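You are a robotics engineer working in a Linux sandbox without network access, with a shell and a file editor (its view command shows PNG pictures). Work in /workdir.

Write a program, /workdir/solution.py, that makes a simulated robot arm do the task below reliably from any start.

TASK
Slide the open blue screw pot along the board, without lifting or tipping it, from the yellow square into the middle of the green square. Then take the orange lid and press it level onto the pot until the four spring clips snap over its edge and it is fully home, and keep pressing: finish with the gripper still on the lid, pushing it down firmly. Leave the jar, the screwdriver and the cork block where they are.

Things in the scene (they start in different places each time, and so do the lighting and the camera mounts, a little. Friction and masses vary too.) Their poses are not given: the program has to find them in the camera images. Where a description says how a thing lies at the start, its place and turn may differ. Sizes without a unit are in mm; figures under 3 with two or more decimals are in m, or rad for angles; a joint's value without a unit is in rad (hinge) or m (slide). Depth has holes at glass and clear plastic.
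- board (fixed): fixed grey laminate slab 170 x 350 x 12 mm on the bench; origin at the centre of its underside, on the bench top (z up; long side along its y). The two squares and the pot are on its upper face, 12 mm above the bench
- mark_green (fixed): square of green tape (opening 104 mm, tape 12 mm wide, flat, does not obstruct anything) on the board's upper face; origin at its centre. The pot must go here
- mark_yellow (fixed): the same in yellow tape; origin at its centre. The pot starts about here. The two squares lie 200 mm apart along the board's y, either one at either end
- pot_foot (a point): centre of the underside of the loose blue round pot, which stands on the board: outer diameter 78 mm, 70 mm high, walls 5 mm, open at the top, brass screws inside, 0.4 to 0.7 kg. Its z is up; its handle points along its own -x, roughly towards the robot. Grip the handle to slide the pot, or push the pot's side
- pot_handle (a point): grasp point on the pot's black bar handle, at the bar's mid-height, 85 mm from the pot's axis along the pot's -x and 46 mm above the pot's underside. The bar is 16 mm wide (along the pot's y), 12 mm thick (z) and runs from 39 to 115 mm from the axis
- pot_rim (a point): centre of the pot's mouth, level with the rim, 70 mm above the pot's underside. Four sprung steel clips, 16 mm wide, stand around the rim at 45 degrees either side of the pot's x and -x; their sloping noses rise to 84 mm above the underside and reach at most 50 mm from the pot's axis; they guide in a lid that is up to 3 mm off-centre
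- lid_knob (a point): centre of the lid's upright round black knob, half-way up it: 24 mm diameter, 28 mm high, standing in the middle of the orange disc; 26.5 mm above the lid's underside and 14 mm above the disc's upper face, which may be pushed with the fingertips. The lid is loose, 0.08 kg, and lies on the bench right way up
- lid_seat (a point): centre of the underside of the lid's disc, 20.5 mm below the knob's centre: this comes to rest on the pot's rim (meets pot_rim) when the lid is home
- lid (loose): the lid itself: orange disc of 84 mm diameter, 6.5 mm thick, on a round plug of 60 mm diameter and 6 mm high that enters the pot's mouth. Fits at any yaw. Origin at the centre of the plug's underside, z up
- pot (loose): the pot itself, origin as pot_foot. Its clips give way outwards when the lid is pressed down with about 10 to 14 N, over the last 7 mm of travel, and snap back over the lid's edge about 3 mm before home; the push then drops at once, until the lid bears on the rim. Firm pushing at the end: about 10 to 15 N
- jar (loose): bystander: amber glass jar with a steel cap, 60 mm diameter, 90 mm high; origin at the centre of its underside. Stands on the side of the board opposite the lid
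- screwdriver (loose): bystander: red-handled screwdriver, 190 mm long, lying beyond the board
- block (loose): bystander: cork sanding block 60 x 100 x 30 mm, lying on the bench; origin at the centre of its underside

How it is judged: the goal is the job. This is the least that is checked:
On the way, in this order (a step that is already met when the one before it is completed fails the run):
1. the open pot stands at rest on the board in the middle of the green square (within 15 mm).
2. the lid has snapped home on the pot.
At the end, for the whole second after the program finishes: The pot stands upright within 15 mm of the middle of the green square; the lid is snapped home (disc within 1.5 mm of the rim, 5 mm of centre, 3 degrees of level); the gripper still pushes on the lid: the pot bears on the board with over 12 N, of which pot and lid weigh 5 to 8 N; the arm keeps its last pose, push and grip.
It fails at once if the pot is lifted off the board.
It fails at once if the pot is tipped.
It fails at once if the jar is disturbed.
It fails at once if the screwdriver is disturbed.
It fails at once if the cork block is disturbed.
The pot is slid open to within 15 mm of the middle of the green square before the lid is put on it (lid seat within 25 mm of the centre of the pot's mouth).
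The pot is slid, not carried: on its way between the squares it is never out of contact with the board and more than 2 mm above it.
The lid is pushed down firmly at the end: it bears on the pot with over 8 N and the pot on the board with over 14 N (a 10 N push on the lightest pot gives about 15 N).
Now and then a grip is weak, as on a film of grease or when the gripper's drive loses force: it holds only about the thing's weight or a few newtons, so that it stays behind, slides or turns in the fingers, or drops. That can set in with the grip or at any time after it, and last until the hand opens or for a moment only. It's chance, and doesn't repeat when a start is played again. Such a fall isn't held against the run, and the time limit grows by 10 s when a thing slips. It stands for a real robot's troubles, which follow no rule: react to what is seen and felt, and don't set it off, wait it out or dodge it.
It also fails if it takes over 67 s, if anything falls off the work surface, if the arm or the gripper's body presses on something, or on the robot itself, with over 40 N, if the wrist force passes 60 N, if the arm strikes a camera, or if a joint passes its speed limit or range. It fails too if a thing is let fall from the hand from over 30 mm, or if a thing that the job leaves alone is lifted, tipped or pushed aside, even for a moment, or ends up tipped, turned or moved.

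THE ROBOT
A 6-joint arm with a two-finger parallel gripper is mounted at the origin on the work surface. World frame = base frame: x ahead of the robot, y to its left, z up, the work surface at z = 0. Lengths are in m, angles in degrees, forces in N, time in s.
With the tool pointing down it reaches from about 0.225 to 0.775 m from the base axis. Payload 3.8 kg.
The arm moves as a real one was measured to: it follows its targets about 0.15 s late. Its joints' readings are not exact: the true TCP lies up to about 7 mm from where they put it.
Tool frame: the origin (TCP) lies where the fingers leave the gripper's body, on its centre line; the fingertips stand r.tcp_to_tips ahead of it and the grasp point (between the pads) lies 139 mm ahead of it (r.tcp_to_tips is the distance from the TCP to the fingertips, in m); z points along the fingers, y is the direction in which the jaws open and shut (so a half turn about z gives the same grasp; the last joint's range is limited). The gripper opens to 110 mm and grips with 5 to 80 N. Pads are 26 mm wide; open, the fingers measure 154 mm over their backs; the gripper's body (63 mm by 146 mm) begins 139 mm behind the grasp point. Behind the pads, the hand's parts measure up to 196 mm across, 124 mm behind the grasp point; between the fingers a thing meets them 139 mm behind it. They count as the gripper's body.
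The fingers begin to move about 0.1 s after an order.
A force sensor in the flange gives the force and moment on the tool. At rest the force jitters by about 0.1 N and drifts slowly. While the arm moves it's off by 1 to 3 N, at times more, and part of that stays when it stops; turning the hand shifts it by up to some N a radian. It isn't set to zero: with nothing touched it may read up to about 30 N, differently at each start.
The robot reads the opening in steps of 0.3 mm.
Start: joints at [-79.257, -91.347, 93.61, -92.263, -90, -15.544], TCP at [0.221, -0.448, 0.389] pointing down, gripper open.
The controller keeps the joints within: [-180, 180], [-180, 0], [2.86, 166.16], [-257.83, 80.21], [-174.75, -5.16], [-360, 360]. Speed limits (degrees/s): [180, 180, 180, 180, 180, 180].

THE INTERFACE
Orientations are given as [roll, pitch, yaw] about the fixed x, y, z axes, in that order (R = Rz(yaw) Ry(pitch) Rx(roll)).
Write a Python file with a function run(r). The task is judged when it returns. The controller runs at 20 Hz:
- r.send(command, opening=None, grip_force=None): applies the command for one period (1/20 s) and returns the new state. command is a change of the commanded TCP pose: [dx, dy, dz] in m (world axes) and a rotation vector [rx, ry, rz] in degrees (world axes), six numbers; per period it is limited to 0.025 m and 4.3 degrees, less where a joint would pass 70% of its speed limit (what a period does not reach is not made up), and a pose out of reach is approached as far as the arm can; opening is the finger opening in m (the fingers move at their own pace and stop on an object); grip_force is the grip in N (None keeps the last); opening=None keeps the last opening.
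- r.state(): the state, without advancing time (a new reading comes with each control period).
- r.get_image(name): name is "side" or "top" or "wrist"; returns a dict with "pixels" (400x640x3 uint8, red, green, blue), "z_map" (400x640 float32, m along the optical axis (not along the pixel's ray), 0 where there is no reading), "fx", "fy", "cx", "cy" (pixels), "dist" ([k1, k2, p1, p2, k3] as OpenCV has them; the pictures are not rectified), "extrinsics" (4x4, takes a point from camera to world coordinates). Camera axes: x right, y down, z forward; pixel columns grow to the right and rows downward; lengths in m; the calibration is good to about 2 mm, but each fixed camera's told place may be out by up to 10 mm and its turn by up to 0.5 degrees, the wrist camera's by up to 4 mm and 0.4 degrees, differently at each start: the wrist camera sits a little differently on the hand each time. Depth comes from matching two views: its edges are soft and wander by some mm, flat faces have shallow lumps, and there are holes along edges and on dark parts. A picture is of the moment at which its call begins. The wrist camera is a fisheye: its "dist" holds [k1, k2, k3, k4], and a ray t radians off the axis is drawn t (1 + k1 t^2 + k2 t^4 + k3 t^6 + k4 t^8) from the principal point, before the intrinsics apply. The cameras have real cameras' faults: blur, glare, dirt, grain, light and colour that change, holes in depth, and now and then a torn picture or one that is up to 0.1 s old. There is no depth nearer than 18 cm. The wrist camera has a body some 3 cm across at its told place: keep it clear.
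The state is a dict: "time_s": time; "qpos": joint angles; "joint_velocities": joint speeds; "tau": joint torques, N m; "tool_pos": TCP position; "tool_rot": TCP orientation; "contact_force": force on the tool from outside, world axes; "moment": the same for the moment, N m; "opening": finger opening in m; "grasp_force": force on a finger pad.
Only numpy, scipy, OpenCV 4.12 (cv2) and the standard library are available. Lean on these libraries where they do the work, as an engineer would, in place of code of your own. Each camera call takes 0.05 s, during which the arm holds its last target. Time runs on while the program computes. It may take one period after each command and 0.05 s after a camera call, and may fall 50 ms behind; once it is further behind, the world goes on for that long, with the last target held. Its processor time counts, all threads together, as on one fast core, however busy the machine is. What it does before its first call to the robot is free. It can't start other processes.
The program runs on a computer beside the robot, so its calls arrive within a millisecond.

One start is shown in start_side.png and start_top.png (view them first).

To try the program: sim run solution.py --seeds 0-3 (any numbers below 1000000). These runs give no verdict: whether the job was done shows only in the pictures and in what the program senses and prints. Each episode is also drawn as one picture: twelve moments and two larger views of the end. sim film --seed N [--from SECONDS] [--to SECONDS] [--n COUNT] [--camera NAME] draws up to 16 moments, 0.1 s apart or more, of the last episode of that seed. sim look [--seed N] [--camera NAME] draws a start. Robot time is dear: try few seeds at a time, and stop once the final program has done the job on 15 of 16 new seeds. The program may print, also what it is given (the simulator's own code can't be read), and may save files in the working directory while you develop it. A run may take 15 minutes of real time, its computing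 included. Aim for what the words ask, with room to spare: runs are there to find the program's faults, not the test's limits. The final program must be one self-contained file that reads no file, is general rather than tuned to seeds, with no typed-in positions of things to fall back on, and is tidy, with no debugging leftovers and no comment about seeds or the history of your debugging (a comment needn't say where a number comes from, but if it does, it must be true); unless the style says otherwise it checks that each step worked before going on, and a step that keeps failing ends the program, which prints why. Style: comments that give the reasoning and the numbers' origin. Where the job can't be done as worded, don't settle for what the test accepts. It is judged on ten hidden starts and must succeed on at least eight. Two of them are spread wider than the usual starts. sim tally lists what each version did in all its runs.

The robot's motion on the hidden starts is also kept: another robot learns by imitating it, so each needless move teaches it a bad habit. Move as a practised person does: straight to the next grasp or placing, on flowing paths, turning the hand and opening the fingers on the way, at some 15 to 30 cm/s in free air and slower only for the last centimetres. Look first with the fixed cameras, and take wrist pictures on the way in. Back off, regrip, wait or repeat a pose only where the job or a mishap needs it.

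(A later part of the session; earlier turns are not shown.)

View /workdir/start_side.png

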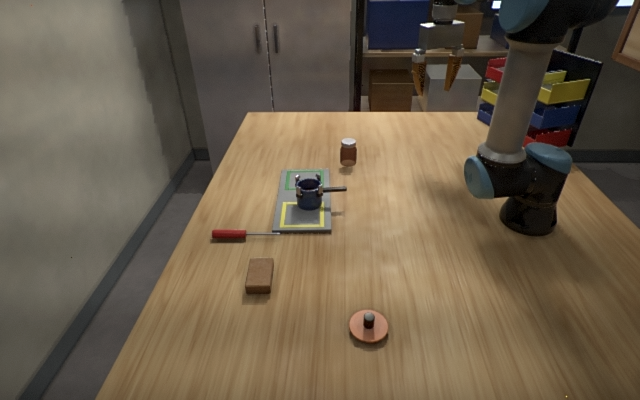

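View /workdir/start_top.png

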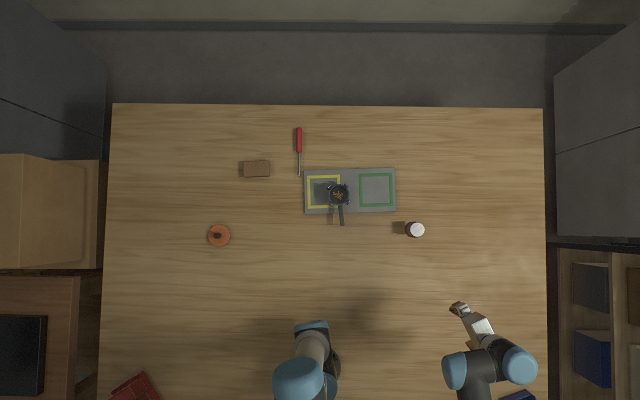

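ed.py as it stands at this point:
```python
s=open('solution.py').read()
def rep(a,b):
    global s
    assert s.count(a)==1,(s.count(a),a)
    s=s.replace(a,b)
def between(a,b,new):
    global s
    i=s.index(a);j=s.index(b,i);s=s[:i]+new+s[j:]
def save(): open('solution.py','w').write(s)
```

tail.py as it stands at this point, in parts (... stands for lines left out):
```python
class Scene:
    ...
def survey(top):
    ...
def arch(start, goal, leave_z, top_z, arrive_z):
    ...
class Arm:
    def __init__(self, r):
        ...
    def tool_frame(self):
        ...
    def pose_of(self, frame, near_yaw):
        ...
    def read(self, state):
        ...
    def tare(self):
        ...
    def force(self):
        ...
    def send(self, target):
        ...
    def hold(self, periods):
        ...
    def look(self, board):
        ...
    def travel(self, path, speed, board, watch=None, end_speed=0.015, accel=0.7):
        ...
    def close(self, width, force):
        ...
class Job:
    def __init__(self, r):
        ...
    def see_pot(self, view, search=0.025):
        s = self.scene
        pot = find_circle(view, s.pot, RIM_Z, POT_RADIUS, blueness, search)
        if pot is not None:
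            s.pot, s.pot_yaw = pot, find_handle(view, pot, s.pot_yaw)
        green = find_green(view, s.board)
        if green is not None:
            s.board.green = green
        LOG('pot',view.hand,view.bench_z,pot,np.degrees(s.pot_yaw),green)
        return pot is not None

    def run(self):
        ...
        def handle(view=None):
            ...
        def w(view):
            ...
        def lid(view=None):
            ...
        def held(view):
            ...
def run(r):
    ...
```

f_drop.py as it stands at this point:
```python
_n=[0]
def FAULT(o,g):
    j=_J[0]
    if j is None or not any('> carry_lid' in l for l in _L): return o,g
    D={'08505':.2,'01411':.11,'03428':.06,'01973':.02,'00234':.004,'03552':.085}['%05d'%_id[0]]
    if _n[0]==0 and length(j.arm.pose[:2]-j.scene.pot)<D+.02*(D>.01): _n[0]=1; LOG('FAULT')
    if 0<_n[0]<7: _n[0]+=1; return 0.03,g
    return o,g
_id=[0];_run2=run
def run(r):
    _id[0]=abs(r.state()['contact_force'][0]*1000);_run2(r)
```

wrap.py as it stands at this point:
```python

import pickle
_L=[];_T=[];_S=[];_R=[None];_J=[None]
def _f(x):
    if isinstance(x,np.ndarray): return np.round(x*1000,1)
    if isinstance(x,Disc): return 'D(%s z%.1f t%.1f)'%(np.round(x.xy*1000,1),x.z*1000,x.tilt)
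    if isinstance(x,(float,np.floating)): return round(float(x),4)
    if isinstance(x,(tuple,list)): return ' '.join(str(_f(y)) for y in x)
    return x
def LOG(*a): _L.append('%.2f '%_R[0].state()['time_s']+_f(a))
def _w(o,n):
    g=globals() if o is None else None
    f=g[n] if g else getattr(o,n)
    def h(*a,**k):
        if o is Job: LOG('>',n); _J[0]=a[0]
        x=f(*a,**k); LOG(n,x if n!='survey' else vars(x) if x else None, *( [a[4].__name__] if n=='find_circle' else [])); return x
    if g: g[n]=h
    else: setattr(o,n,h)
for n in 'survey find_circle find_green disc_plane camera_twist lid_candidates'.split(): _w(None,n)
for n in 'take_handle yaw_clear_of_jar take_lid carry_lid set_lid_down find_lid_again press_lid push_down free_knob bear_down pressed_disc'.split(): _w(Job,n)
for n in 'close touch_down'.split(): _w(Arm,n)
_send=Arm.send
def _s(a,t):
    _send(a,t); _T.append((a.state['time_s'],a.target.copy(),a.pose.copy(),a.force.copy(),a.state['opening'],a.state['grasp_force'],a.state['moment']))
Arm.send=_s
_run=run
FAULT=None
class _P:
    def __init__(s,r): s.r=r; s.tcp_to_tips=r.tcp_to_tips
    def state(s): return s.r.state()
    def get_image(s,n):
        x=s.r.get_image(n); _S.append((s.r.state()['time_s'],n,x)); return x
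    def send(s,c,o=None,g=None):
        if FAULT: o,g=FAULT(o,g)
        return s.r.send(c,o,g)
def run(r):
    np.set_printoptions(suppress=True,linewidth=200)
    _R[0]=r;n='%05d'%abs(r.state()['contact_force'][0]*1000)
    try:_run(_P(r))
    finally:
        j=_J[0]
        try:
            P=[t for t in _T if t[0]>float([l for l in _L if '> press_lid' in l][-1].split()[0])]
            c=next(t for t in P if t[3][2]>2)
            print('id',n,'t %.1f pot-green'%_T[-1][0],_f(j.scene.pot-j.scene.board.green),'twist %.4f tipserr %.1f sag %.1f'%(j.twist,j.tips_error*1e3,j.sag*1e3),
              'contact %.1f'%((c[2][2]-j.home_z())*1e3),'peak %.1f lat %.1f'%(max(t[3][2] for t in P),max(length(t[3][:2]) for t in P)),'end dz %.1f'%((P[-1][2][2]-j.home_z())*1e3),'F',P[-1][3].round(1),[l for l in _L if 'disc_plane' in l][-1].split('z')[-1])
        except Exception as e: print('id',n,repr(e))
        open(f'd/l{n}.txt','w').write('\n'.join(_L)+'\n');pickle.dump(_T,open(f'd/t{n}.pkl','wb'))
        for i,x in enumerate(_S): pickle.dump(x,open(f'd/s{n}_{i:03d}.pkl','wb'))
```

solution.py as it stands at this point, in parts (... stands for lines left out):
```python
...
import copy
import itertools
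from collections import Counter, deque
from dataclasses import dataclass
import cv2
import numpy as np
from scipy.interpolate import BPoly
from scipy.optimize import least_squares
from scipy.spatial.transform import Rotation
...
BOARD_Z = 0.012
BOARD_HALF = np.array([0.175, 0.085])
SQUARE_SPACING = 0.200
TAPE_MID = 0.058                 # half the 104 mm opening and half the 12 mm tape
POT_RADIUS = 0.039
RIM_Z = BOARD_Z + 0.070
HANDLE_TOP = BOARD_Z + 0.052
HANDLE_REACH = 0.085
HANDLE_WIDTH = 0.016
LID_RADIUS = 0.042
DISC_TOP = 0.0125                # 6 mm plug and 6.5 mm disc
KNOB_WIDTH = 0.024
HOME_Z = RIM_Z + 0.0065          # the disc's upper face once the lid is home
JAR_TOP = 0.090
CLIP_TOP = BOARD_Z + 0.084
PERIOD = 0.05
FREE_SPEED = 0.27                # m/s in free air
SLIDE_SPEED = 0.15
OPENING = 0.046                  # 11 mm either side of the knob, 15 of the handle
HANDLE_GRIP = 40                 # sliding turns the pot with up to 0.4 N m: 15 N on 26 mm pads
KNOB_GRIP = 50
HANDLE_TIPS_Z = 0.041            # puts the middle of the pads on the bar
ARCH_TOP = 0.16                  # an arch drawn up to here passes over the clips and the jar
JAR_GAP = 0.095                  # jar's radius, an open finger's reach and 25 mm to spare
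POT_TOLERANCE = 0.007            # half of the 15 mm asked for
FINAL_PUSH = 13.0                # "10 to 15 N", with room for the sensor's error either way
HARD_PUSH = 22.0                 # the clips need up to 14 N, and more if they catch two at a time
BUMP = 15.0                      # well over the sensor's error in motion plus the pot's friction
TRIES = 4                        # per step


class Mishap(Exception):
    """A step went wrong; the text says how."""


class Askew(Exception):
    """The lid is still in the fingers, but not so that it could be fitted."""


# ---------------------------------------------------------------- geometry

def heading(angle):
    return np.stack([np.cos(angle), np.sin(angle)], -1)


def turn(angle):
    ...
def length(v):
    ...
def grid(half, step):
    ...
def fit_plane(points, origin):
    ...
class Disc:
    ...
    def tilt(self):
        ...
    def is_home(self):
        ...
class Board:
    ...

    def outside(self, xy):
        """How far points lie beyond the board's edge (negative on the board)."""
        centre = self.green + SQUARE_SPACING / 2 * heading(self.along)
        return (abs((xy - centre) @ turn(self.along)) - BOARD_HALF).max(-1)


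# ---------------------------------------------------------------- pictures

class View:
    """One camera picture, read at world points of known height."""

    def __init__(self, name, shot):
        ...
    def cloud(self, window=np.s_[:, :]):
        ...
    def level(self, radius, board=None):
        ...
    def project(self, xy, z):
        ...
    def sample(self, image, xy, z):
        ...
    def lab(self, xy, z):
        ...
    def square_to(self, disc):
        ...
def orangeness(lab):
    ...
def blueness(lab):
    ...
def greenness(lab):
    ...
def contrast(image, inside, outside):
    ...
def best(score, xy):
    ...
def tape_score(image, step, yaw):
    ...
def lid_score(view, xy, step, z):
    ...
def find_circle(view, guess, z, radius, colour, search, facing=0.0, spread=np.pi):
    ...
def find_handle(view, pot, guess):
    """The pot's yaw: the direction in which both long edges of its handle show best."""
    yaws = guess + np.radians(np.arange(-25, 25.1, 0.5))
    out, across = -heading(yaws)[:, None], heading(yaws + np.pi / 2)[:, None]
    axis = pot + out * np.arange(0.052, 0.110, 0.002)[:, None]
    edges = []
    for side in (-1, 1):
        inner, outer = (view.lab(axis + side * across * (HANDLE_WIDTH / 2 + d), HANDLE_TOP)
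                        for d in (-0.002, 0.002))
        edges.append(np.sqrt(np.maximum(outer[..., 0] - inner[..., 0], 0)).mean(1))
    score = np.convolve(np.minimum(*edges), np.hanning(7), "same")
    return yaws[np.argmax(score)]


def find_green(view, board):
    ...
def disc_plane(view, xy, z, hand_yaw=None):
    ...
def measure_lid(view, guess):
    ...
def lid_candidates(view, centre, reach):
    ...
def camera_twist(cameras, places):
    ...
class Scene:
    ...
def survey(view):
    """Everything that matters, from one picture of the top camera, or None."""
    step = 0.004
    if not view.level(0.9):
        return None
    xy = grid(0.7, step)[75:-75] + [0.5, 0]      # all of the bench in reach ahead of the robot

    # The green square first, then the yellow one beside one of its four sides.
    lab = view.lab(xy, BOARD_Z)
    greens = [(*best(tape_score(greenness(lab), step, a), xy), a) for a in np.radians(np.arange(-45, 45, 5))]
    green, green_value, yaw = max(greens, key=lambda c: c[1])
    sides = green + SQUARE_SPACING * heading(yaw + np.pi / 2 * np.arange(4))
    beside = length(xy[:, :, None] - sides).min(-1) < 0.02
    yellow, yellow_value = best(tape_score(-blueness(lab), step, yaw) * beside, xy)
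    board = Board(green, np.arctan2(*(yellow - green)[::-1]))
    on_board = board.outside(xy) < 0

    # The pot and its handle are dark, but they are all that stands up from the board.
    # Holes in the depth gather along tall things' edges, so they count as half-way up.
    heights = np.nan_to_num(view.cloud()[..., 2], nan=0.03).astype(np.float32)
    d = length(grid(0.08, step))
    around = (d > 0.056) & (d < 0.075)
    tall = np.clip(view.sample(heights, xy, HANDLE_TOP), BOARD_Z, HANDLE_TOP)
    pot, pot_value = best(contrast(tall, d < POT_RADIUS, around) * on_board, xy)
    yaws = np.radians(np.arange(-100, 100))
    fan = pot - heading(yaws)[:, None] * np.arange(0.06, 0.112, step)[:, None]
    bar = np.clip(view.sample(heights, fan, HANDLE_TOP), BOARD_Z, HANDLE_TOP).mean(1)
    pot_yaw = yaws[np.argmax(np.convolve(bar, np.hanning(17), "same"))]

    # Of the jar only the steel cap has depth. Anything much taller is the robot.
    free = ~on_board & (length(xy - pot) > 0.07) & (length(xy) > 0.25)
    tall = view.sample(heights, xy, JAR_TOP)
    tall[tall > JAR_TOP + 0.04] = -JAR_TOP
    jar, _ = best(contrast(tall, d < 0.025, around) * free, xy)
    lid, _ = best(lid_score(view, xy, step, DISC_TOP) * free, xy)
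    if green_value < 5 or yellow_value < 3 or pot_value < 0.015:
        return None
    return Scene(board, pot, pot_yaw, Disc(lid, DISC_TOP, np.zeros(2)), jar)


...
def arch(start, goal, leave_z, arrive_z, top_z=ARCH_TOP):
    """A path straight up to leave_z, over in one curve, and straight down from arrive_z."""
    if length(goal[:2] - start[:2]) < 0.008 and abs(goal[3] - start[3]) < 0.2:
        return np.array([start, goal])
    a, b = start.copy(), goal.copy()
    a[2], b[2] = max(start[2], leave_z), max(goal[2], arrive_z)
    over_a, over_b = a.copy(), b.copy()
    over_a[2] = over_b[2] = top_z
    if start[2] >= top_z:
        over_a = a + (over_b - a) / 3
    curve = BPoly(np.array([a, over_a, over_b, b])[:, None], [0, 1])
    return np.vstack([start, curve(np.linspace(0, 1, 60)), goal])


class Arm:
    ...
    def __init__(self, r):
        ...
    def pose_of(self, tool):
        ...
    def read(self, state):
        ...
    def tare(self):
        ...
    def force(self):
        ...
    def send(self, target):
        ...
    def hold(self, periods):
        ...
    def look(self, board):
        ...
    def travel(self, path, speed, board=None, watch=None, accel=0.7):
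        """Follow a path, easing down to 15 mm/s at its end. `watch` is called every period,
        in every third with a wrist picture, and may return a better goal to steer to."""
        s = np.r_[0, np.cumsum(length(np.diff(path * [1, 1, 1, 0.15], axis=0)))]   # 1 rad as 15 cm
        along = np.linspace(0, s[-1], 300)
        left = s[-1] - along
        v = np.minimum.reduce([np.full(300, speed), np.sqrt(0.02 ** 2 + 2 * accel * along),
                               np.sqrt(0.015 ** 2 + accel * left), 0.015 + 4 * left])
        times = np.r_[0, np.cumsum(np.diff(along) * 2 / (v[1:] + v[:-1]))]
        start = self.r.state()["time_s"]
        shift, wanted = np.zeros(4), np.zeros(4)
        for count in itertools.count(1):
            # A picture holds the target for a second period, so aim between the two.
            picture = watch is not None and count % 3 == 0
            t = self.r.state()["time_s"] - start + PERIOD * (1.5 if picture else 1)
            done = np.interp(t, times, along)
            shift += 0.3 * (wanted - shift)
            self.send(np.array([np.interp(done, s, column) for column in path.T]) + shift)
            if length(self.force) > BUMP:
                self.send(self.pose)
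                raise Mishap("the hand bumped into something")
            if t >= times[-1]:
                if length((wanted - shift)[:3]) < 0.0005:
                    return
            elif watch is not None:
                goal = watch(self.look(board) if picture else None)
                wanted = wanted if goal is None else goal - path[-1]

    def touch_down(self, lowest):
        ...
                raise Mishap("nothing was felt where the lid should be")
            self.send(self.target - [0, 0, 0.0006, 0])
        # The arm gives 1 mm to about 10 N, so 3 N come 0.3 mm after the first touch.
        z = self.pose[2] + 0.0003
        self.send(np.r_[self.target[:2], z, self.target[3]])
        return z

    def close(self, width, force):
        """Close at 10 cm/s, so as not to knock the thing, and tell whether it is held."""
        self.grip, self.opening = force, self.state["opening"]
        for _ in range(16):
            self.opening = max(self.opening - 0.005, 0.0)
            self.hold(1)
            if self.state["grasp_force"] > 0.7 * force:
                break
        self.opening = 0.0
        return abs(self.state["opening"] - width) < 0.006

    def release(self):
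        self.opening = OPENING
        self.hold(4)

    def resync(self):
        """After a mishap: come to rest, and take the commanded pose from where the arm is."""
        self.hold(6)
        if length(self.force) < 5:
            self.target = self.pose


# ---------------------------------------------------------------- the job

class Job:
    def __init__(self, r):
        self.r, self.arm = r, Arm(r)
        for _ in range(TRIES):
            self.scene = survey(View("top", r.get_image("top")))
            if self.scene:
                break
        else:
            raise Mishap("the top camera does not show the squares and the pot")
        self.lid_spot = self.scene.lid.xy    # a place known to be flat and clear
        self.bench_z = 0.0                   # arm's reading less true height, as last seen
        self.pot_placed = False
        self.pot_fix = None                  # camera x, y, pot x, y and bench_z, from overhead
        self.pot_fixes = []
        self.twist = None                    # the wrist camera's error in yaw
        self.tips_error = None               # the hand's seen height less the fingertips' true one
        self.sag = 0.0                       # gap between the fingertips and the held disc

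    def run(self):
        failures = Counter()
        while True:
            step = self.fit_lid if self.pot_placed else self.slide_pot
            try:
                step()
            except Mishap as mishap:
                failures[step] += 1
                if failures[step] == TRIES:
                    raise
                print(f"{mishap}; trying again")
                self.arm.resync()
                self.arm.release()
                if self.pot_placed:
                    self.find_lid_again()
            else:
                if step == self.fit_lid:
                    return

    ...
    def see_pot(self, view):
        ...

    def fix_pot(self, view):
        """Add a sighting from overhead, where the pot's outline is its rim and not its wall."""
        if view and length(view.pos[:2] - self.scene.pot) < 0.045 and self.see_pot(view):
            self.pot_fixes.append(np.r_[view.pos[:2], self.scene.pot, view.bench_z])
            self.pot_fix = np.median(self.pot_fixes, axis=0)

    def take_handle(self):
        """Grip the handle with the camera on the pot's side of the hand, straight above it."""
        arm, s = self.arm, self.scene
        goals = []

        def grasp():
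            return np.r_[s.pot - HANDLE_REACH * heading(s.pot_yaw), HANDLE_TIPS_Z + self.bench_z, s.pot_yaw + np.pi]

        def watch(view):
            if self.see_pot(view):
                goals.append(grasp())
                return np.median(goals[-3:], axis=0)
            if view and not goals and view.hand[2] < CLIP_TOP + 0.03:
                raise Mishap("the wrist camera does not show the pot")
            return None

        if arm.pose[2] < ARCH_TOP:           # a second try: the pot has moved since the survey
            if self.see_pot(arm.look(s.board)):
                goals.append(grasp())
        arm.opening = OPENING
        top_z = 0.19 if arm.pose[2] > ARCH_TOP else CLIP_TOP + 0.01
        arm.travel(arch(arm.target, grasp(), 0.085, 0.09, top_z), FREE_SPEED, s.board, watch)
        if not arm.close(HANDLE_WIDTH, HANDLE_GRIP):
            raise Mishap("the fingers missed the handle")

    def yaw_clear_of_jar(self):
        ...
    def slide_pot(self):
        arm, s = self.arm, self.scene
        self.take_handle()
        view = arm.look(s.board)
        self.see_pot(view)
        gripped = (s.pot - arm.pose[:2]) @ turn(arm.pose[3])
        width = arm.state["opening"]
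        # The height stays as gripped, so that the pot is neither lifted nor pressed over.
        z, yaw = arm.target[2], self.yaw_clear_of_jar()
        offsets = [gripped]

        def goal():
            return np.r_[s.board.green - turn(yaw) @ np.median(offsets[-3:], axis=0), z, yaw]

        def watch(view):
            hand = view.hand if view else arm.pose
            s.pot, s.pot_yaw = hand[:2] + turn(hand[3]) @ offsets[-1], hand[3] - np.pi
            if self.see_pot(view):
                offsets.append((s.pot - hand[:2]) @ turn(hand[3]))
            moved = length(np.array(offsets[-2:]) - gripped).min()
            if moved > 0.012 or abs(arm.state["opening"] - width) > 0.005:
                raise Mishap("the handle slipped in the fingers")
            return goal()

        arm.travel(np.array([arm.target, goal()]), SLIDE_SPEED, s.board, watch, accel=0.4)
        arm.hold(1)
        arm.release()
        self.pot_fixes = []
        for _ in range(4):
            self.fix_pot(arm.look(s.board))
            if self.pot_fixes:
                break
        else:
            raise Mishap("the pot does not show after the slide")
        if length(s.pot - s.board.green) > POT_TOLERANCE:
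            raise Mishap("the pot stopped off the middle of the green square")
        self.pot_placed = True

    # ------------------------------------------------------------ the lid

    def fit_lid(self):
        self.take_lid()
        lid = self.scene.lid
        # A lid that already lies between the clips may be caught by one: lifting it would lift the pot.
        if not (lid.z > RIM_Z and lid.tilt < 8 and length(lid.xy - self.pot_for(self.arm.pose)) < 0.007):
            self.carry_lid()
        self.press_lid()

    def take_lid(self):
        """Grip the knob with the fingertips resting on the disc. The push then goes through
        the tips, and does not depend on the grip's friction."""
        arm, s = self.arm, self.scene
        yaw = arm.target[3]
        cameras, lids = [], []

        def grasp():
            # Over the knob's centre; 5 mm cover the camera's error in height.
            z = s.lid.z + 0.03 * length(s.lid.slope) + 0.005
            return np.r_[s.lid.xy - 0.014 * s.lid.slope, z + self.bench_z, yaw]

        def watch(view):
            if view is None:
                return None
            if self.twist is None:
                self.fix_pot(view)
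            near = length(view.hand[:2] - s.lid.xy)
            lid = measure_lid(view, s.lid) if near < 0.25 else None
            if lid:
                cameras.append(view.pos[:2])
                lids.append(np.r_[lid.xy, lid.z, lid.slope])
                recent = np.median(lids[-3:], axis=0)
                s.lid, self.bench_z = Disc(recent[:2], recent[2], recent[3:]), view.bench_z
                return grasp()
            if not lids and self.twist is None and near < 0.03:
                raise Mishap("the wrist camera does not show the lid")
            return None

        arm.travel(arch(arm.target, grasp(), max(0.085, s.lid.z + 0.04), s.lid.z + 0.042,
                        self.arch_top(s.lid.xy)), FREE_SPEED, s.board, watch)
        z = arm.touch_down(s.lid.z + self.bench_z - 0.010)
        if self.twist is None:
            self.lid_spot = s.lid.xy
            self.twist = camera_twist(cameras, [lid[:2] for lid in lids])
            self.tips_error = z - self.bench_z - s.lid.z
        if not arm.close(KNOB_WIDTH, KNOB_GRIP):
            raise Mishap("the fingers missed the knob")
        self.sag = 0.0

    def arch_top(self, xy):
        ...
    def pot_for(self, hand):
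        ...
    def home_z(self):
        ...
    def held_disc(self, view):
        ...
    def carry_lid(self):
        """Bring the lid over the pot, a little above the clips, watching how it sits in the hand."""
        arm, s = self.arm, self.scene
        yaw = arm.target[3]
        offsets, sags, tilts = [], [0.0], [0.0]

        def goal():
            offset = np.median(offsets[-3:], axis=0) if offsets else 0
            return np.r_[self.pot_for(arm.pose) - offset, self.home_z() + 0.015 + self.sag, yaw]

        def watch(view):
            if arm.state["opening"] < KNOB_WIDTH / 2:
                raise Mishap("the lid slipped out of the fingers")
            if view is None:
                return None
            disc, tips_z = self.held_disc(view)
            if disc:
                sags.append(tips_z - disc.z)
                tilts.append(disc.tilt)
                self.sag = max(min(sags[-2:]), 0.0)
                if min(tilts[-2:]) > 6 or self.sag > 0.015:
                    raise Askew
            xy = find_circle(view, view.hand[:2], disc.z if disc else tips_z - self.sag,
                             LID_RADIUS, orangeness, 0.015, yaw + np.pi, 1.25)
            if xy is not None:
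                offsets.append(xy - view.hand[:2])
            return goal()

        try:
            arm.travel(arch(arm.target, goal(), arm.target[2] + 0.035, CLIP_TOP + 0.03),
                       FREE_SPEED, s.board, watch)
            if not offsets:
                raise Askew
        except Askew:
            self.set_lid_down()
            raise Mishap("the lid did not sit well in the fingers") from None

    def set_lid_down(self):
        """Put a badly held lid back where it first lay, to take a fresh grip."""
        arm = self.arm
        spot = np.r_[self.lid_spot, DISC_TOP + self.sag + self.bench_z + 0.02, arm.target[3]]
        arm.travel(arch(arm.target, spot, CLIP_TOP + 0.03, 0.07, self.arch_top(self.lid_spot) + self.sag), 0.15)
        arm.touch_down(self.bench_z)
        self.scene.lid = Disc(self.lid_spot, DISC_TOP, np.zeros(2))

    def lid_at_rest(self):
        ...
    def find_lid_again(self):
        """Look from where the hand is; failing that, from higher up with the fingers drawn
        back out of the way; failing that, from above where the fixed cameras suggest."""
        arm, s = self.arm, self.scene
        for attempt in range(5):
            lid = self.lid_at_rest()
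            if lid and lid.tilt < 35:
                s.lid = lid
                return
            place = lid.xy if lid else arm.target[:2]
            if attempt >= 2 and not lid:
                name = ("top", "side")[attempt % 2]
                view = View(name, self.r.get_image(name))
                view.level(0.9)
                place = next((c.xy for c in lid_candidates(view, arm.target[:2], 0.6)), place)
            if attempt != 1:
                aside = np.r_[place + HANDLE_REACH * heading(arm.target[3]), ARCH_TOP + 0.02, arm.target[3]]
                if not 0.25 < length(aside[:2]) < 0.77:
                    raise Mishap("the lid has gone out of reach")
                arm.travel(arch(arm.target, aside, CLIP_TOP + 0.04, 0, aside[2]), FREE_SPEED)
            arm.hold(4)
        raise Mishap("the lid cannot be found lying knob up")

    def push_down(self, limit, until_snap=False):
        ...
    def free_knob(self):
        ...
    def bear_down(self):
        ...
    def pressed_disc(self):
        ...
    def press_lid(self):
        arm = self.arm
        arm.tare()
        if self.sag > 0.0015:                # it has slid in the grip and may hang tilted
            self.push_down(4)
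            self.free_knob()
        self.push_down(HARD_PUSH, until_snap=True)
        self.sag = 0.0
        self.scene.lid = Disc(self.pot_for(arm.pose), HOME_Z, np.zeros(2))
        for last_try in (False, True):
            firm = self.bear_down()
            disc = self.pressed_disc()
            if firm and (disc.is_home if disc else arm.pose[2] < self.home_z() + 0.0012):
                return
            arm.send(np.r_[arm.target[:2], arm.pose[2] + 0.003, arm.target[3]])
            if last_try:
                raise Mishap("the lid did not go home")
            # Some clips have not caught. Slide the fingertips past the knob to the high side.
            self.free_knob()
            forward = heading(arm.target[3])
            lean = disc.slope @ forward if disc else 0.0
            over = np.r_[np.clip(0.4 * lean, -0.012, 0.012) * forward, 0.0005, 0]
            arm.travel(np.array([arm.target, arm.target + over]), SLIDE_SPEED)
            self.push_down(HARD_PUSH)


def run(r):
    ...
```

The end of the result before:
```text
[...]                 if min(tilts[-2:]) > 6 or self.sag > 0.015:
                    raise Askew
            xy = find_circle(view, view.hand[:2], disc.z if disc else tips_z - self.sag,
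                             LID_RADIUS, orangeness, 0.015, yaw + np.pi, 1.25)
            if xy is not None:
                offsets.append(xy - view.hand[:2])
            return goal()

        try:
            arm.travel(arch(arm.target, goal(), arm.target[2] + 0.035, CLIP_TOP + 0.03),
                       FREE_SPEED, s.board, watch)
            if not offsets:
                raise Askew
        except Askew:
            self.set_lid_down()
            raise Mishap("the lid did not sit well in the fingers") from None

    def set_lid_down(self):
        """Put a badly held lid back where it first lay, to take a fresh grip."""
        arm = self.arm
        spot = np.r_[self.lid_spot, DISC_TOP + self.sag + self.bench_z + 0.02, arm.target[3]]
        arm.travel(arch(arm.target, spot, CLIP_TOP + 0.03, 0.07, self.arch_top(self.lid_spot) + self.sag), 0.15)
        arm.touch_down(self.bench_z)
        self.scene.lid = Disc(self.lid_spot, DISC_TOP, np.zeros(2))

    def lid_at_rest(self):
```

```bash
cd /workdir; python3 - <<'E'
from ed import *
rep('''class Askew(Exception):
    """The lid is still in the fingers, but not so that it could be fitted."""''','''class Bump(Mishap):
    """The hand ran into something."""''')
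rep('''        for count in itertools.count(1):
            # A picture''','''        limit = max(BUMP, length(self.force) + 5)     # it may be backing out of a contact
        for count in itertools.count(1):
            # A picture''')
rep('''            if length(self.force) > BUMP:
                self.send(self.pose)
                raise Mishap(''','''            if length(self.force) > limit:
                self.send(self.pose)
                raise Bump(''')
between("    def close(self","    def release",'''    def close(self, width, force):
        """Close at 10 cm/s, so as not to knock the thing, and tell whether it is firmly held.
        If the pads do not come up to their force, the grip is taken afresh."""
        self.grip = force
        for _ in range(3):
            self.opening = self.state["opening"]
            # Four periods more than the way there cover the fingers' 0.1 s delay.
            for _ in range(int((self.opening - width) / 0.005) + 5):
                self.opening = max(self.opening - 0.005, 0.0)
                self.hold(1)
                if self.state["grasp_force"] > 0.7 * force:
                    break
            self.opening = 0.0
            if abs(self.state["opening"] - width) > 0.007:
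                return False
            if self.state["grasp_force"] > 0.7 * force:
                return True
            self.release()
        return False

''')
between("    def resync(self","# ------------------------------------------------------","""    def halt(self):
        \"\"\"Come to rest without going any lower, and take the commanded pose from the arm.\"\"\"
        self.send(np.r_[self.target[:2], max(self.target[2], self.pose[2]), self.target[3]])
        self.hold(6)
        if length(self.force) < 5:
            self.target = self.pose


""")
rep('''                self.arm.resync()
''','''                self.pot_in_doubt |= isinstance(mishap, Bump)
                self.arm.halt()
''')
rep('''        self.pot_placed = False
''','''        self.pot_placed = False
        self.pot_in_doubt = False            # it may have been pushed since it was measured
''')
rep('''        self.pot_placed = True
''','''        self.pot_placed, self.pot_in_doubt = True, False
''')
rep('''        self.pot_fixes = []
        for _ in range(4):
            self.fix_pot(arm.look(s.board))
            if self.pot_fixes:
                break
        else:
            raise Mishap("the pot does not show after the slide")
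        if length''','''        self.fix_pot_afresh()
        if length''')
rep('''    def take_handle(self''','''    def fix_pot_afresh(self):
        self.pot_fixes = []
        for _ in range(4):
            self.fix_pot(self.arm.look(self.scene.board))
            if self.pot_fixes:
                return
        raise Mishap("the wrist camera does not show the pot from above")

    def take_handle(self''')
rep("length(view.pos[:2] - self.scene.pot) < 0.045","length(view.pos[:2] - self.scene.pot) < 0.05")
between("    def fit_lid","    def take_lid",'''    def fit_lid(self):
        arm = self.arm
        self.take_lid()
        lid = self.scene.lid
        # A lid that already lies between the clips may be caught by one: lifting it would lift the pot.
        if not (lid.z > RIM_Z and lid.tilt < MAX_TILT and length(lid.xy - self.pot_for(arm.pose)) < 0.007):
            try:
                if self.pot_in_doubt:
                    self.look_at_pot_again()
                self.carry_lid()
            except Mishap:
                arm.halt()
                if arm.state["opening"] > 0.006:      # still held, so it must not just be let go
                    self.set_lid_down()
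                raise
        self.press_lid()

    def look_at_pot_again(self):
        """With the lid in hand: stand far enough back for the camera to see past it."""
        arm, s = self.arm, self.scene
        yaw = arm.target[3]
        lookout = np.r_[s.pot + 0.105 * heading(yaw), CLIP_TOP + 0.045, yaw]
        arm.travel(arch(arm.target, lookout, CLIP_TOP + 0.04, 0), FREE_SPEED)
        self.fix_pot_afresh()
        self.pot_in_doubt = False
        if length(s.pot - s.board.green) > POT_TOLERANCE + 0.004:
            self.pot_placed = False
            raise Mishap("the pot has been pushed off the middle of the green square")

''')
between("        def watch(view):\n            if arm.state[\"opening\"] < KNOB_WIDTH / 2","            xy = find_circle(view, view.hand",'''        def watch(view):
            if arm.state["opening"] < KNOB_WIDTH / 2 or arm.state["grasp_force"] < 1:
                raise Mishap("the lid slipped from the fingers")
            if view is None:
                return None
            disc, tips_z = self.held_disc(view)
            if disc:
                # Depth gives the height to a fraction of a mm; the tilt has to show twice.
                tilts.append(disc.tilt)
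                self.sag, self.held_tilt = max(tips_z - disc.z, 0.0), min(tilts[-2:])
                if self.held_tilt > MAX_TILT or self.sag > 0.015:
                    raise Mishap("the lid hangs askew in the fingers")
''')
rep("offsets, sags, tilts = [], [0.0], [0.0]","offsets, tilts = [], [0.0]")
rep("self.home_z() + 0.015 + self.sag, yaw]","self.home_z() + 0.015 + self.sag * (self.sag > LOOSE_SAG), yaw]")
between("        try:\n            arm.travel(arch(arm.target, goal(), arm.target[2] + 0.035","    def set_lid_down",'''        arm.travel(arch(arm.target, goal(), arm.target[2] + 0.035, CLIP_TOP + 0.03), FREE_SPEED, s.board, watch)
        if not offsets:
            raise Mishap("the wrist camera does not show the lid in the fingers")

''')
rep('''        if self.sag > 0.0015:                # it has slid in the grip and may hang tilted
            self.push_down(4)
            self.free_knob()
        self.push_down(HARD_PUSH, until_snap=True)
        self.sag = 0.0
        self.scene.lid = Disc(self.pot_for(arm.pose), HOME_Z, np.zeros(2))
''','''        self.pot_in_doubt = True
        self.scene.lid = Disc(self.pot_for(arm.pose), HOME_Z, np.zeros(2))
        if self.sag > LOOSE_SAG or self.held_tilt > 2.5:
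            # A firm grip would keep it crooked, so let it settle on the clips first.
            self.push_down(4)
            self.free_knob()
        self.push_down(HARD_PUSH, until_snap=True)
        self.sag = 0.0
''')
rep("            if last_try:\n","            if last_try or (disc and disc.tilt > MAX_TILT):\n")
rep('''        self.sag = 0.0                       # gap between the fingertips and the held disc
''','''        self.sag = 0.0                       # gap between the fingertips and the held disc
        self.held_tilt = 0.0
''')
rep('''            raise Mishap("the fingers missed the knob")
        self.sag = 0.0
''','''            raise Mishap("no firm grip on the knob")
        self.sag = self.held_tilt = 0.0
''')
rep("the fingers missed the handle","no firm grip on the handle")
rep("TRIES = 4 ","LOOSE_SAG = 0.002                # a held disc further than this below the fingertips has slid\nMAX_TILT = 7                     # degrees; a lid clipped on one side only leans by about 3 to 5\nTRIES = 4 ")
# paths
rep('''    if length(goal[:2] - start[:2]) < 0.008 and abs(goal[3] - start[3]) < 0.2:
        return np.array([start, goal])
''','''    if length(goal[:2] - start[:2]) < 0.008 and abs(goal[3] - start[3]) < 0.2 and goal[2] < start[2] + 0.002:
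        return np.array([start, goal])       # already there, or straight above it
''')
rep('''                place = next((c.xy for c in lid_candidates(view, arm.target[:2], 0.6)), place)
''','''                places = [c.xy for c in lid_candidates(view, arm.target[:2], 0.6)]
                place = next((p for p in places if p[0] > 0 and 0.3 < length(p) < 0.8), place)
''')
rep('''                if not 0.25 < length(aside[:2]) < 0.77:
                    raise Mishap("the lid has gone out of reach")
''','''                if not 0.225 < length(aside[:2]) < 0.775:
                    raise Mishap("the lid has gone out of reach")
''')
save()
E
sed -n '/^class Job/,$p' solution.py
```

```text
class Job:
    def __init__(self, r):
        self.r, self.arm = r, Arm(r)
        for _ in range(TRIES):
            self.scene = survey(View("top", r.get_image("top")))
            if self.scene:
                break
        else:
            raise Mishap("the top camera does not show the squares and the pot")
        self.lid_spot = self.scene.lid.xy    # a place known to be flat and clear
        self.bench_z = 0.0                   # arm's reading less true height, as last seen
        self.pot_placed = False
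        self.pot_in_doubt = False            # it may have been pushed since it was measured
        self.pot_fix = None                  # camera x, y, pot x, y and bench_z, from overhead
        self.pot_fixes = []
        self.twist = None                    # the wrist camera's error in yaw
        self.tips_error = None               # the hand's seen height less the fingertips' true one
        self.sag = 0.0                       # gap between the fingertips and the held disc
        self.held_tilt = 0.0

    def run(self):
        failures = Counter()
        while True:
            step = self.fit_lid if self.pot_placed else self.slide_pot
            try:
                step()
            except Mishap as mishap:
                failures[step] += 1
                if failures[step] == TRIES:
                    raise
                print(f"{mishap}; trying again")
                self.pot_in_doubt |= isinstance(mishap, Bump)
                self.arm.halt()
                self.arm.release()
                if self.pot_placed:
                    self.find_lid_again()
            else:
                if step == self.fit_lid:
                    return

    # ------------------------------------------------------------ the pot

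    def see_pot(self, view):
        """Update the pot and the green square from a wrist picture; tell whether the pot showed."""
        s = self.scene
        if view is None or length(view.pos[:2] - s.pot) > 0.2:
            return False
        self.bench_z = view.bench_z
        green = find_green(view, s.board)
        if green is not None:
            s.board.green = green
        pot = find_circle(view, s.pot, RIM_Z, POT_RADIUS, blueness, 0.03)
        if pot is None:
            return False
        s.pot, s.pot_yaw = pot, find_handle(view, pot, s.pot_yaw)
        return True

    def fix_pot(self, view):
        """Add a sighting from overhead, where the pot's outline is its rim and not its wall."""
        if view and length(view.pos[:2] - self.scene.pot) < 0.05 and self.see_pot(view):
            self.pot_fixes.append(np.r_[view.pos[:2], self.scene.pot, view.bench_z])
            self.pot_fix = np.median(self.pot_fixes, axis=0)

    def fix_pot_afresh(self):
        self.pot_fixes = []
        for _ in range(4):
            self.fix_pot(self.arm.look(self.scene.board))
            if self.pot_fixes:
                return
        raise Mishap("the wrist camera does not show the pot from above")

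    def take_handle(self):
        """Grip the handle with the camera on the pot's side of the hand, straight above it."""
        arm, s = self.arm, self.scene
        goals = []

        def grasp():
            return np.r_[s.pot - HANDLE_REACH * heading(s.pot_yaw), HANDLE_TIPS_Z + self.bench_z, s.pot_yaw + np.pi]

        def watch(view):
            if self.see_pot(view):
                goals.append(grasp())
                return np.median(goals[-3:], axis=0)
            if view and not goals and view.hand[2] < CLIP_TOP + 0.03:
                raise Mishap("the wrist camera does not show the pot")
            return None

        if arm.pose[2] < ARCH_TOP:           # a second try: the pot has moved since the survey
            if self.see_pot(arm.look(s.board)):
                goals.append(grasp())
        arm.opening = OPENING
        top_z = 0.19 if arm.pose[2] > ARCH_TOP else CLIP_TOP + 0.01
        arm.travel(arch(arm.target, grasp(), 0.085, 0.09, top_z), FREE_SPEED, s.board, watch)
        if not arm.close(HANDLE_WIDTH, HANDLE_GRIP):
            raise Mishap("no firm grip on the handle")

    def yaw_clear_of_jar(self):
        """The hand's yaw for the end of the slide: as it is, or turned just enough to clear the jar."""
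        s, yaw = self.scene, self.arm.target[3]
        options = yaw + np.radians(sorted(range(-60, 61, 3), key=abs))
        share = np.linspace(0, 1, 11)[:, None]
        hands = (s.pot + share * (s.board.green - s.pot))[:, None] \
            + HANDLE_REACH * heading(yaw + share * (options - yaw))
        return options[np.argmax(np.minimum(length(hands - s.jar).min(0), JAR_GAP))]

    def slide_pot(self):
        arm, s = self.arm, self.scene
        self.take_handle()
        view = arm.look(s.board)
        self.see_pot(view)
        gripped = (s.pot - arm.pose[:2]) @ turn(arm.pose[3])
        width = arm.state["opening"]
        # The height stays as gripped, so that the pot is neither lifted nor pressed over.
        z, yaw = arm.target[2], self.yaw_clear_of_jar()
        offsets = [gripped]

        def goal():
            return np.r_[s.board.green - turn(yaw) @ np.median(offsets[-3:], axis=0), z, yaw]

        def watch(view):
            hand = view.hand if view else arm.pose
            s.pot, s.pot_yaw = hand[:2] + turn(hand[3]) @ offsets[-1], hand[3] - np.pi
            if self.see_pot(view):
                offsets.append((s.pot - hand[:2]) @ turn(hand[3]))
            moved = length(np.array(offsets[-2:]) - gripped).min()
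            if moved > 0.012 or abs(arm.state["opening"] - width) > 0.005:
                raise Mishap("the handle slipped in the fingers")
            return goal()

        arm.travel(np.array([arm.target, goal()]), SLIDE_SPEED, s.board, watch, accel=0.4)
        arm.hold(1)
        arm.release()
        self.fix_pot_afresh()
        if length(s.pot - s.board.green) > POT_TOLERANCE:
            raise Mishap("the pot stopped off the middle of the green square")
        self.pot_placed, self.pot_in_doubt = True, False

    # ------------------------------------------------------------ the lid

    def fit_lid(self):
        arm = self.arm
        self.take_lid()
        lid = self.scene.lid
        # A lid that already lies between the clips may be caught by one: lifting it would lift the pot.
        if not (lid.z > RIM_Z and lid.tilt < MAX_TILT and length(lid.xy - self.pot_for(arm.pose)) < 0.007):
            try:
                if self.pot_in_doubt:
                    self.look_at_pot_again()
                self.carry_lid()
            except Mishap:
                arm.halt()
                if arm.state["opening"] > 0.006:      # still held, so it must not just be let go
                    self.set_lid_down()
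                raise
        self.press_lid()

    def look_at_pot_again(self):
        """With the lid in hand: stand far enough back for the camera to see past it."""
        arm, s = self.arm, self.scene
        yaw = arm.target[3]
        lookout = np.r_[s.pot + 0.105 * heading(yaw), CLIP_TOP + 0.045, yaw]
        arm.travel(arch(arm.target, lookout, CLIP_TOP + 0.04, 0), FREE_SPEED)
        self.fix_pot_afresh()
        self.pot_in_doubt = False
        if length(s.pot - s.board.green) > POT_TOLERANCE + 0.004:
            self.pot_placed = False
            raise Mishap("the pot has been pushed off the middle of the green square")

    def take_lid(self):
        """Grip the knob with the fingertips resting on the disc. The push then goes through
        the tips, and does not depend on the grip's friction."""
        arm, s = self.arm, self.scene
        yaw = arm.target[3]
        cameras, lids = [], []

        def grasp():
            # Over the knob's centre; 5 mm cover the camera's error in height.
            z = s.lid.z + 0.03 * length(s.lid.slope) + 0.005
            return np.r_[s.lid.xy - 0.014 * s.lid.slope, z + self.bench_z, yaw]

        def watch(view):
            if view is None:
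                return None
            if self.twist is None:
                self.fix_pot(view)
            near = length(view.hand[:2] - s.lid.xy)
            lid = measure_lid(view, s.lid) if near < 0.25 else None
            if lid:
                cameras.append(view.pos[:2])
                lids.append(np.r_[lid.xy, lid.z, lid.slope])
                recent = np.median(lids[-3:], axis=0)
                s.lid, self.bench_z = Disc(recent[:2], recent[2], recent[3:]), view.bench_z
                return grasp()
            if not lids and self.twist is None and near < 0.03:
                raise Mishap("the wrist camera does not show the lid")
            return None

        arm.travel(arch(arm.target, grasp(), max(0.085, s.lid.z + 0.04), s.lid.z + 0.042,
                        self.arch_top(s.lid.xy)), FREE_SPEED, s.board, watch)
        z = arm.touch_down(s.lid.z + self.bench_z - 0.010)
        if self.twist is None:
            self.lid_spot = s.lid.xy
            self.twist = camera_twist(cameras, [lid[:2] for lid in lids])
            self.tips_error = z - self.bench_z - s.lid.z
        if not arm.close(KNOB_WIDTH, KNOB_GRIP):
            raise Mishap("no firm grip on the knob")
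        self.sag = self.held_tilt = 0.0

    def arch_top(self, xy):
        """Short hops well away from the pot need not go high."""
        here = self.arm.target[:2]
        return 0.09 if length(xy - here) < length(self.scene.pot - here) - 0.13 else ARCH_TOP

    def pot_for(self, hand):
        """The pot's centre as the wrist camera would give it with the hand straight above it.
        It was measured with the camera above it, and the twist acts on the step between."""
        camera, pot = self.pot_fix[:2], self.pot_fix[2:4]
        lens = (self.arm.tool @ np.linalg.inv(self.arm.tool_in_camera))[:2, 3] - hand[:2]
        return pot + self.twist * turn(np.pi / 2) @ (pot + lens - camera)

    def home_z(self):
        """The hand's height reading with the fingertips on a lid that is home."""
        return HOME_Z + self.tips_error + self.pot_fix[4]

    def held_disc(self, view):
        """The plane of the disc under the fingers, and the fingertips' height."""
        tips_z = view.hand[2] - view.bench_z - self.tips_error
        return disc_plane(view, view.hand[:2], tips_z - self.sag, view.hand[3]), tips_z

    def carry_lid(self):
        """Bring the lid over the pot, a little above the clips, watching how it sits in the hand."""
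        arm, s = self.arm, self.scene
        yaw = arm.target[3]
        offsets, tilts = [], [0.0]

        def goal():
            offset = np.median(offsets[-3:], axis=0) if offsets else 0
            return np.r_[self.pot_for(arm.pose) - offset, self.home_z() + 0.015 + self.sag * (self.sag > LOOSE_SAG), yaw]

        def watch(view):
            if arm.state["opening"] < KNOB_WIDTH / 2 or arm.state["grasp_force"] < 1:
                raise Mishap("the lid slipped from the fingers")
            if view is None:
                return None
            disc, tips_z = self.held_disc(view)
            if disc:
                # Depth gives the height to a fraction of a mm; the tilt has to show twice.
                tilts.append(disc.tilt)
                self.sag, self.held_tilt = max(tips_z - disc.z, 0.0), min(tilts[-2:])
                if self.held_tilt > MAX_TILT or self.sag > 0.015:
                    raise Mishap("the lid hangs askew in the fingers")
            xy = find_circle(view, view.hand[:2], disc.z if disc else tips_z - self.sag,
                             LID_RADIUS, orangeness, 0.015, yaw + np.pi, 1.25)
            if xy is not None:
                offsets.append(xy - view.hand[:2])
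            return goal()

        arm.travel(arch(arm.target, goal(), arm.target[2] + 0.035, CLIP_TOP + 0.03), FREE_SPEED, s.board, watch)
        if not offsets:
            raise Mishap("the wrist camera does not show the lid in the fingers")

    def set_lid_down(self):
        """Put a badly held lid back where it first lay, to take a fresh grip."""
        arm = self.arm
        spot = np.r_[self.lid_spot, DISC_TOP + self.sag + self.bench_z + 0.02, arm.target[3]]
        arm.travel(arch(arm.target, spot, CLIP_TOP + 0.03, 0.07, self.arch_top(self.lid_spot) + self.sag), 0.15)
        arm.touch_down(self.bench_z)
        self.scene.lid = Disc(self.lid_spot, DISC_TOP, np.zeros(2))

    def lid_at_rest(self):
        """The lid, if two wrist pictures show it in the same place."""
        arm, s = self.arm, self.scene
        view = arm.look(s.board)
        if view is None:
            return None
        for guess in itertools.chain([s.lid], lid_candidates(view, view.hand[:2], 0.3)):
            first = measure_lid(view, guess)
            if first:
                arm.hold(3)
                later = arm.look(s.board)
                second = later and measure_lid(later, first)
                return second if second and length(second.xy - first.xy) < 0.003 else None
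        return None

    def find_lid_again(self):
        """Look from where the hand is; failing that, from higher up with the fingers drawn
        back out of the way; failing that, from above where the fixed cameras suggest."""
        arm, s = self.arm, self.scene
        for attempt in range(5):
            lid = self.lid_at_rest()
            if lid and lid.tilt < 35:
                s.lid = lid
                return
            place = lid.xy if lid else arm.target[:2]
            if attempt >= 2 and not lid:
                name = ("top", "side")[attempt % 2]
                view = View(name, self.r.get_image(name))
                view.level(0.9)
                places = [c.xy for c in lid_candidates(view, arm.target[:2], 0.6)]
                place = next((p for p in places if p[0] > 0 and 0.3 < length(p) < 0.8), place)
            if attempt != 1:
                aside = np.r_[place + HANDLE_REACH * heading(arm.target[3]), ARCH_TOP + 0.02, arm.target[3]]
                if not 0.225 < length(aside[:2]) < 0.775:
                    raise Mishap("the lid has gone out of reach")
                arm.travel(arch(arm.target, aside, CLIP_TOP + 0.04, 0, aside[2]), FREE_SPEED)
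            arm.hold(4)
        raise Mishap("the lid cannot be found lying knob up")

    def push_down(self, limit, until_snap=False):
        """Push down until the force reaches a limit or, if asked, until all four clips snap.
        Then the force all but vanishes; two clips alone would only halve it."""
        arm, peak = self.arm, 0.0
        while arm.force[2] < limit:
            force = arm.force
            peak = max(peak, force[2])
            if until_snap and peak > 8 and force[2] < peak / 3:
                return
            if arm.pose[2] < self.home_z() - 0.008:
                raise Mishap("nothing bears the push where the lid should be")
            # 15 mm/s to the clips, 8 mm/s in them, 4 mm/s on anything harder; and give
            # way to a sideways force beyond the sensor's error, as the clips guide the lid.
            free = force[2] < 2 and arm.pose[2] > self.home_z() + 0.010
            speed = 0.015 if free else 0.008 if force[2] < 16 else 0.004
            sideways = force[:2] - np.clip(force[:2], -3, 3)
            arm.send(arm.target + np.r_[2e-5 * sideways, -speed * PERIOD, 0])

    def free_knob(self):
        """Open a little, so that the lid can settle and the fingertips alone push its disc."""
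        self.arm.opening = KNOB_WIDTH + 0.010
        self.arm.hold(5)

    def bear_down(self):
        """Bring the push to its final value, and tell whether it stays there. At 10 N per mm the
        gain takes out a fifth of the error each period, slow enough for the arm's lag."""
        arm, steady = self.arm, 0
        for _ in range(80):
            error = FINAL_PUSH - arm.force[2]
            arm.send(arm.target - [0, 0, np.clip(2e-5 * error, -0.0004, 0.0004), 0])
            steady = steady + 1 if abs(error) < 0.7 else 0
            if steady == 6:
                return True
        return False

    def pressed_disc(self):
        """The disc under the fingers, or None without depth. One picture's tilt is good
        to about a degree, so a doubtful reading is averaged with two more."""
        planes, disc = [], None
        for _ in range(3):
            view = self.arm.look(self.scene.board)
            seen = view and self.held_disc(view)[0]
            if seen:
                planes.append(np.r_[seen.z, seen.slope])
                mean = np.mean(planes, axis=0)
                disc = Disc(seen.xy, mean[0], mean[1:])
                if disc.is_home:
                    break
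        return disc

    def press_lid(self):
        arm = self.arm
        arm.tare()
        self.pot_in_doubt = True
        self.scene.lid = Disc(self.pot_for(arm.pose), HOME_Z, np.zeros(2))
        if self.sag > LOOSE_SAG or self.held_tilt > 2.5:
            # A firm grip would keep it crooked, so let it settle on the clips first.
            self.push_down(4)
            self.free_knob()
        self.push_down(HARD_PUSH, until_snap=True)
        self.sag = 0.0
        for last_try in (False, True):
            firm = self.bear_down()
            disc = self.pressed_disc()
            if firm and (disc.is_home if disc else arm.pose[2] < self.home_z() + 0.0012):
                return
            arm.send(np.r_[arm.target[:2], arm.pose[2] + 0.003, arm.target[3]])
            if last_try or (disc and disc.tilt > MAX_TILT):
                raise Mishap("the lid did not go home")
            # Some clips have not caught. Slide the fingertips past the knob to the high side.
            self.free_knob()
            forward = heading(arm.target[3])
            lean = disc.slope @ forward if disc else 0.0
            over = np.r_[np.clip(0.4 * lean, -0.012, 0.012) * forward, 0.0005, 0]
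            arm.travel(np.array([arm.target, arm.target + over]), SLIDE_SPEED)
            self.push_down(HARD_PUSH)


def run(r):
    try:
        Job(r).run()
    except Mishap as mishap:
        print(f"Giving up: {mishap}.")
    else:
        print("The pot is on the green square; the lid is home and held down.")
```

```bash
cd /workdir; python3 - <<'E'
from ed import *
rep('''        arm = self.arm
        arm.tare()
        self.pot_in_doubt = True
''','''        arm = self.arm
        self.pot_in_doubt = True
''')
rep('''            raise Mishap("the wrist camera does not show the lid in the fingers")
''','''            raise Mishap("the wrist camera does not show the lid in the fingers")
        arm.tare()
''')
rep("        self.sag = self.held_tilt = 0.0\n","        self.sag, self.held_tilt = 0.0, s.lid.tilt\n")
rep("np.arange(-25, 25.1, 0.5)","np.arange(-35, 35.1, 0.5)")
rep("def see_pot(self, view):","def see_pot(self, view, search=0.03):")
rep("POT_RADIUS, blueness, 0.03)","POT_RADIUS, blueness, search)")
rep('''        if arm.pose[2] < ARCH_TOP:           # a second try: the pot has moved since the survey
            if self.see_pot(arm.look(s.board)):
                goals.append(grasp())
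        arm.opening = OPENING
        top_z = 0.19 if arm.pose[2] > ARCH_TOP else CLIP_TOP + 0.01
''','''        again = arm.pose[2] < ARCH_TOP       # not from the start pose, so the pot may have moved
        if again and self.see_pot(arm.look(s.board), search=0.06):
            goals.append(grasp())
        arm.opening = OPENING
        close_by = length(grasp()[:2] - arm.pose[:2]) < 0.05
        top_z = CLIP_TOP if close_by else ARCH_TOP + 0.03
''')
rep("* free, xy)\n    if green_value","* free * (length(xy - jar) > 0.06), xy)\n    if green_value")
rep('''        arm.travel(arch(arm.target, goal(), arm.target[2] + 0.035, CLIP_TOP + 0.03), FREE_SPEED, s.board, watch)
''','''        # Straight up at first, past the height of the block.
        leave_z = min(arm.target[2] + 0.035, CLIP_TOP + 0.04)
        arm.travel(arch(arm.target, goal(), leave_z, CLIP_TOP + 0.03), FREE_SPEED, s.board, watch)
''')
rep('''            return np.r_[self.pot_for(arm.pose) - offset, self.home_z() + 0.015 + self.sag * (self.sag > LOOSE_SAG), yaw]
''','''            hang = self.sag if self.sag > LOOSE_SAG else 0
            return np.r_[self.pot_for(arm.pose) - offset, self.home_z() + 0.015 + hang, yaw]
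''')
rep('''        arm.travel(arch(arm.target, spot, CLIP_TOP + 0.03, 0.07, self.arch_top(self.lid_spot) + self.sag), 0.15)
''','''        top_z = self.arch_top(self.lid_spot) + self.sag
        arm.travel(arch(arm.target, spot, top_z - 0.035, 0.07 + self.sag, top_z), SLIDE_SPEED)
''')
rep('''        view = arm.look(s.board)
        self.see_pot(view)
''','''        self.see_pot(arm.look(s.board))
''')
save()
E
cat > f2.py <<'E'
_n=[0];_id=[0];_run2=run
def run(r):
    _id[0]='%05d'%abs(r.state()['contact_force'][0]*1000);_run2(r)
_pd=Job.push_down
def _pd2(j,limit,until_snap=False):
    if _id[0]=='03781' and until_snap and not _n[0]:   # leave it half clipped
        _n[0]=1; j.push_down(4); j.free_knob()
        j.arm.send(j.arm.target+np.r_[-0.008*heading(j.arm.target[3]),0,0]); j.arm.hold(5)
        return _pd(j,12)
    return _pd(j,limit,until_snap)
Job.push_down=_pd2
def FAULT(o,g):
    j=_J[0]
    if j is None: return o,g
    i=_id[0]
    if i in('03428','01973','03552'):
        D={'03428':.06,'01973':.02,'03552':.085}[i]
        if _n[0]==0 and any('> carry_lid' in l for l in _L) and length(j.arm.pose[:2]-j.scene.pot)<D+.02: _n[0]=1; LOG('FAULT')
        if 0<_n[0]<4: _n[0]+=1; return 0.028,g
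    if i in('08505','01411'):
        if _n[0]==0 and any('yaw_clear' in l for l in _L) and length(j.scene.pot-j.scene.board.green)<.08: _n[0]=1; LOG('FAULT')
        if _n[0]==1:
            if o>0.03: _n[0]=2
            else: return (0.0,5) if i=='01411' else (0.035,g)
    return o,g
E
sed -i 's/take_lid carry_lid/take_lid look_at_pot_again carry_lid/' wrap.py
rm d/s0*; cat solution.py wrap.py f2.py > dbg.py; sim run dbg.py --seeds 0,4,5,6,7,9 | grep -v -e printed: 
```

```text
seed 0: ran (18.45 s, 0.25 s of it while the program computed)
  peaks (forces smoothed over 0.04 s; joint_speed as a share of its limit): {'wrist_N': 24.89, 'joint_speed': 0.21}
    The pot is on the green square; the lid is home and held down.
    id 03781 t 17.0 pot-green [ 0.5 -0.6] twist 0.0057 tipserr -1.2 sag 0.0 contact 8.2 peak 25.3 lat 7.4 end dz -0.8 F [-1.7  1.1 12.9] 88.3 t0.2)
seed 4: ran (17.22 s, 0.33 s of it while the program computed)
  peaks (forces smoothed over 0.04 s; joint_speed as a share of its limit): {'wrist_N': 12.98, 'joint_speed': 0.23}
    the handle slipped in the fingers; trying again
    The pot is on the green square; the lid is home and held down.
    id 08505 t 15.8 pot-green [-1.4  0.1] twist 0.0075 tipserr 3.0 sag 0.0 contact 7.6 peak 14.2 lat 3.5 end dz 0.1 F [-3.4  0.5 13.2] 88.8 t1.1)
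seed 5: ran (14.68 s, 0.28 s of it while the program computed)
  peaks (forces smoothed over 0.04 s; joint_speed as a share of its limit): {'wrist_N': 12.77, 'joint_speed': 0.23}
    The pot is on the green square; the lid is home and held down.
    id 01411 t 13.2 pot-green [-0.1  0.4] twist 0.0193 tipserr 1.6 sag 0.0 contact 6.7 peak 13.6 lat 3.8 end dz -0.2 F [-3.6  0.4 13.3] 88.3 t0.6)
seed 6: ran (31.46 s, 0.36 s of it while the program computed)
  peaks (forces smoothed over 0.04 s; joint_speed as a share of its limit): {'wrist_N': 12.67, 'joint_speed': 0.2}
    the lid slipped from the fingers; trying again
    the lid hangs askew in the fingers; trying again
    The pot is on the green square; the lid is home and held down.
    id 03428 t 30.0 pot-green [ 0.6 -0.7] twist 0.0106 tipserr -3.6 sag 0.0 contact 9.6 peak 13.1 lat 3.9 end dz -0.1 F [-3.7 -0.9 13.1] 88.1 t0.4)
seed 7: ran (19.2 s, 0.2 s of it while the program computed)
  peaks (forces smoothed over 0.04 s; joint_speed as a share of its limit): {'wrist_N': 13.19, 'joint_speed': 0.25}
    the lid slipped from the fingers; trying again
    The pot is on the green square; the lid is home and held down.
    id 01973 t 17.9 pot-green [0.  0.7] twist 0.0086 tipserr -0.5 sag 0.0 contact 13.4 peak 13.9 lat 4.0 end dz -0.6 F [-3.3  1.7 12.8] 88.3 t0.2)
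seed 9: ran (29.65 s, 0.4 s of it while the program computed)
  peaks (forces smoothed over 0.04 s; joint_speed as a share of its limit): {'wrist_N': 13.67, 'joint_speed': 0.21}
    the lid slipped from the fingers; trying again
    the lid hangs askew in the fingers; trying again
    The pot is on the green square; the lid is home and held down.
    id 03552 t 28.2 pot-green [0.6 0.1] twist 0.0129 tipserr -1.2 sag 0.0 contact 7.3 peak 15.2 lat 1.8 end dz -2.3 F [-0.1 -0.3 13.3] 88.2 t0.5)
seed 0 drawn, picture: /workdir/pics/film_51_0.png
seed 4 drawn, picture: /workdir/pics/film_51_4.png
seed 5 drawn, picture: /workdir/pics/film_51_5.png
seed 6 drawn, picture: /workdir/pics/film_51_6.png
seed 7 drawn, picture: /workdir/pics/film_51_7.png
seed 9 drawn, picture: /workdir/pics/film_51_9.png
6 run
```

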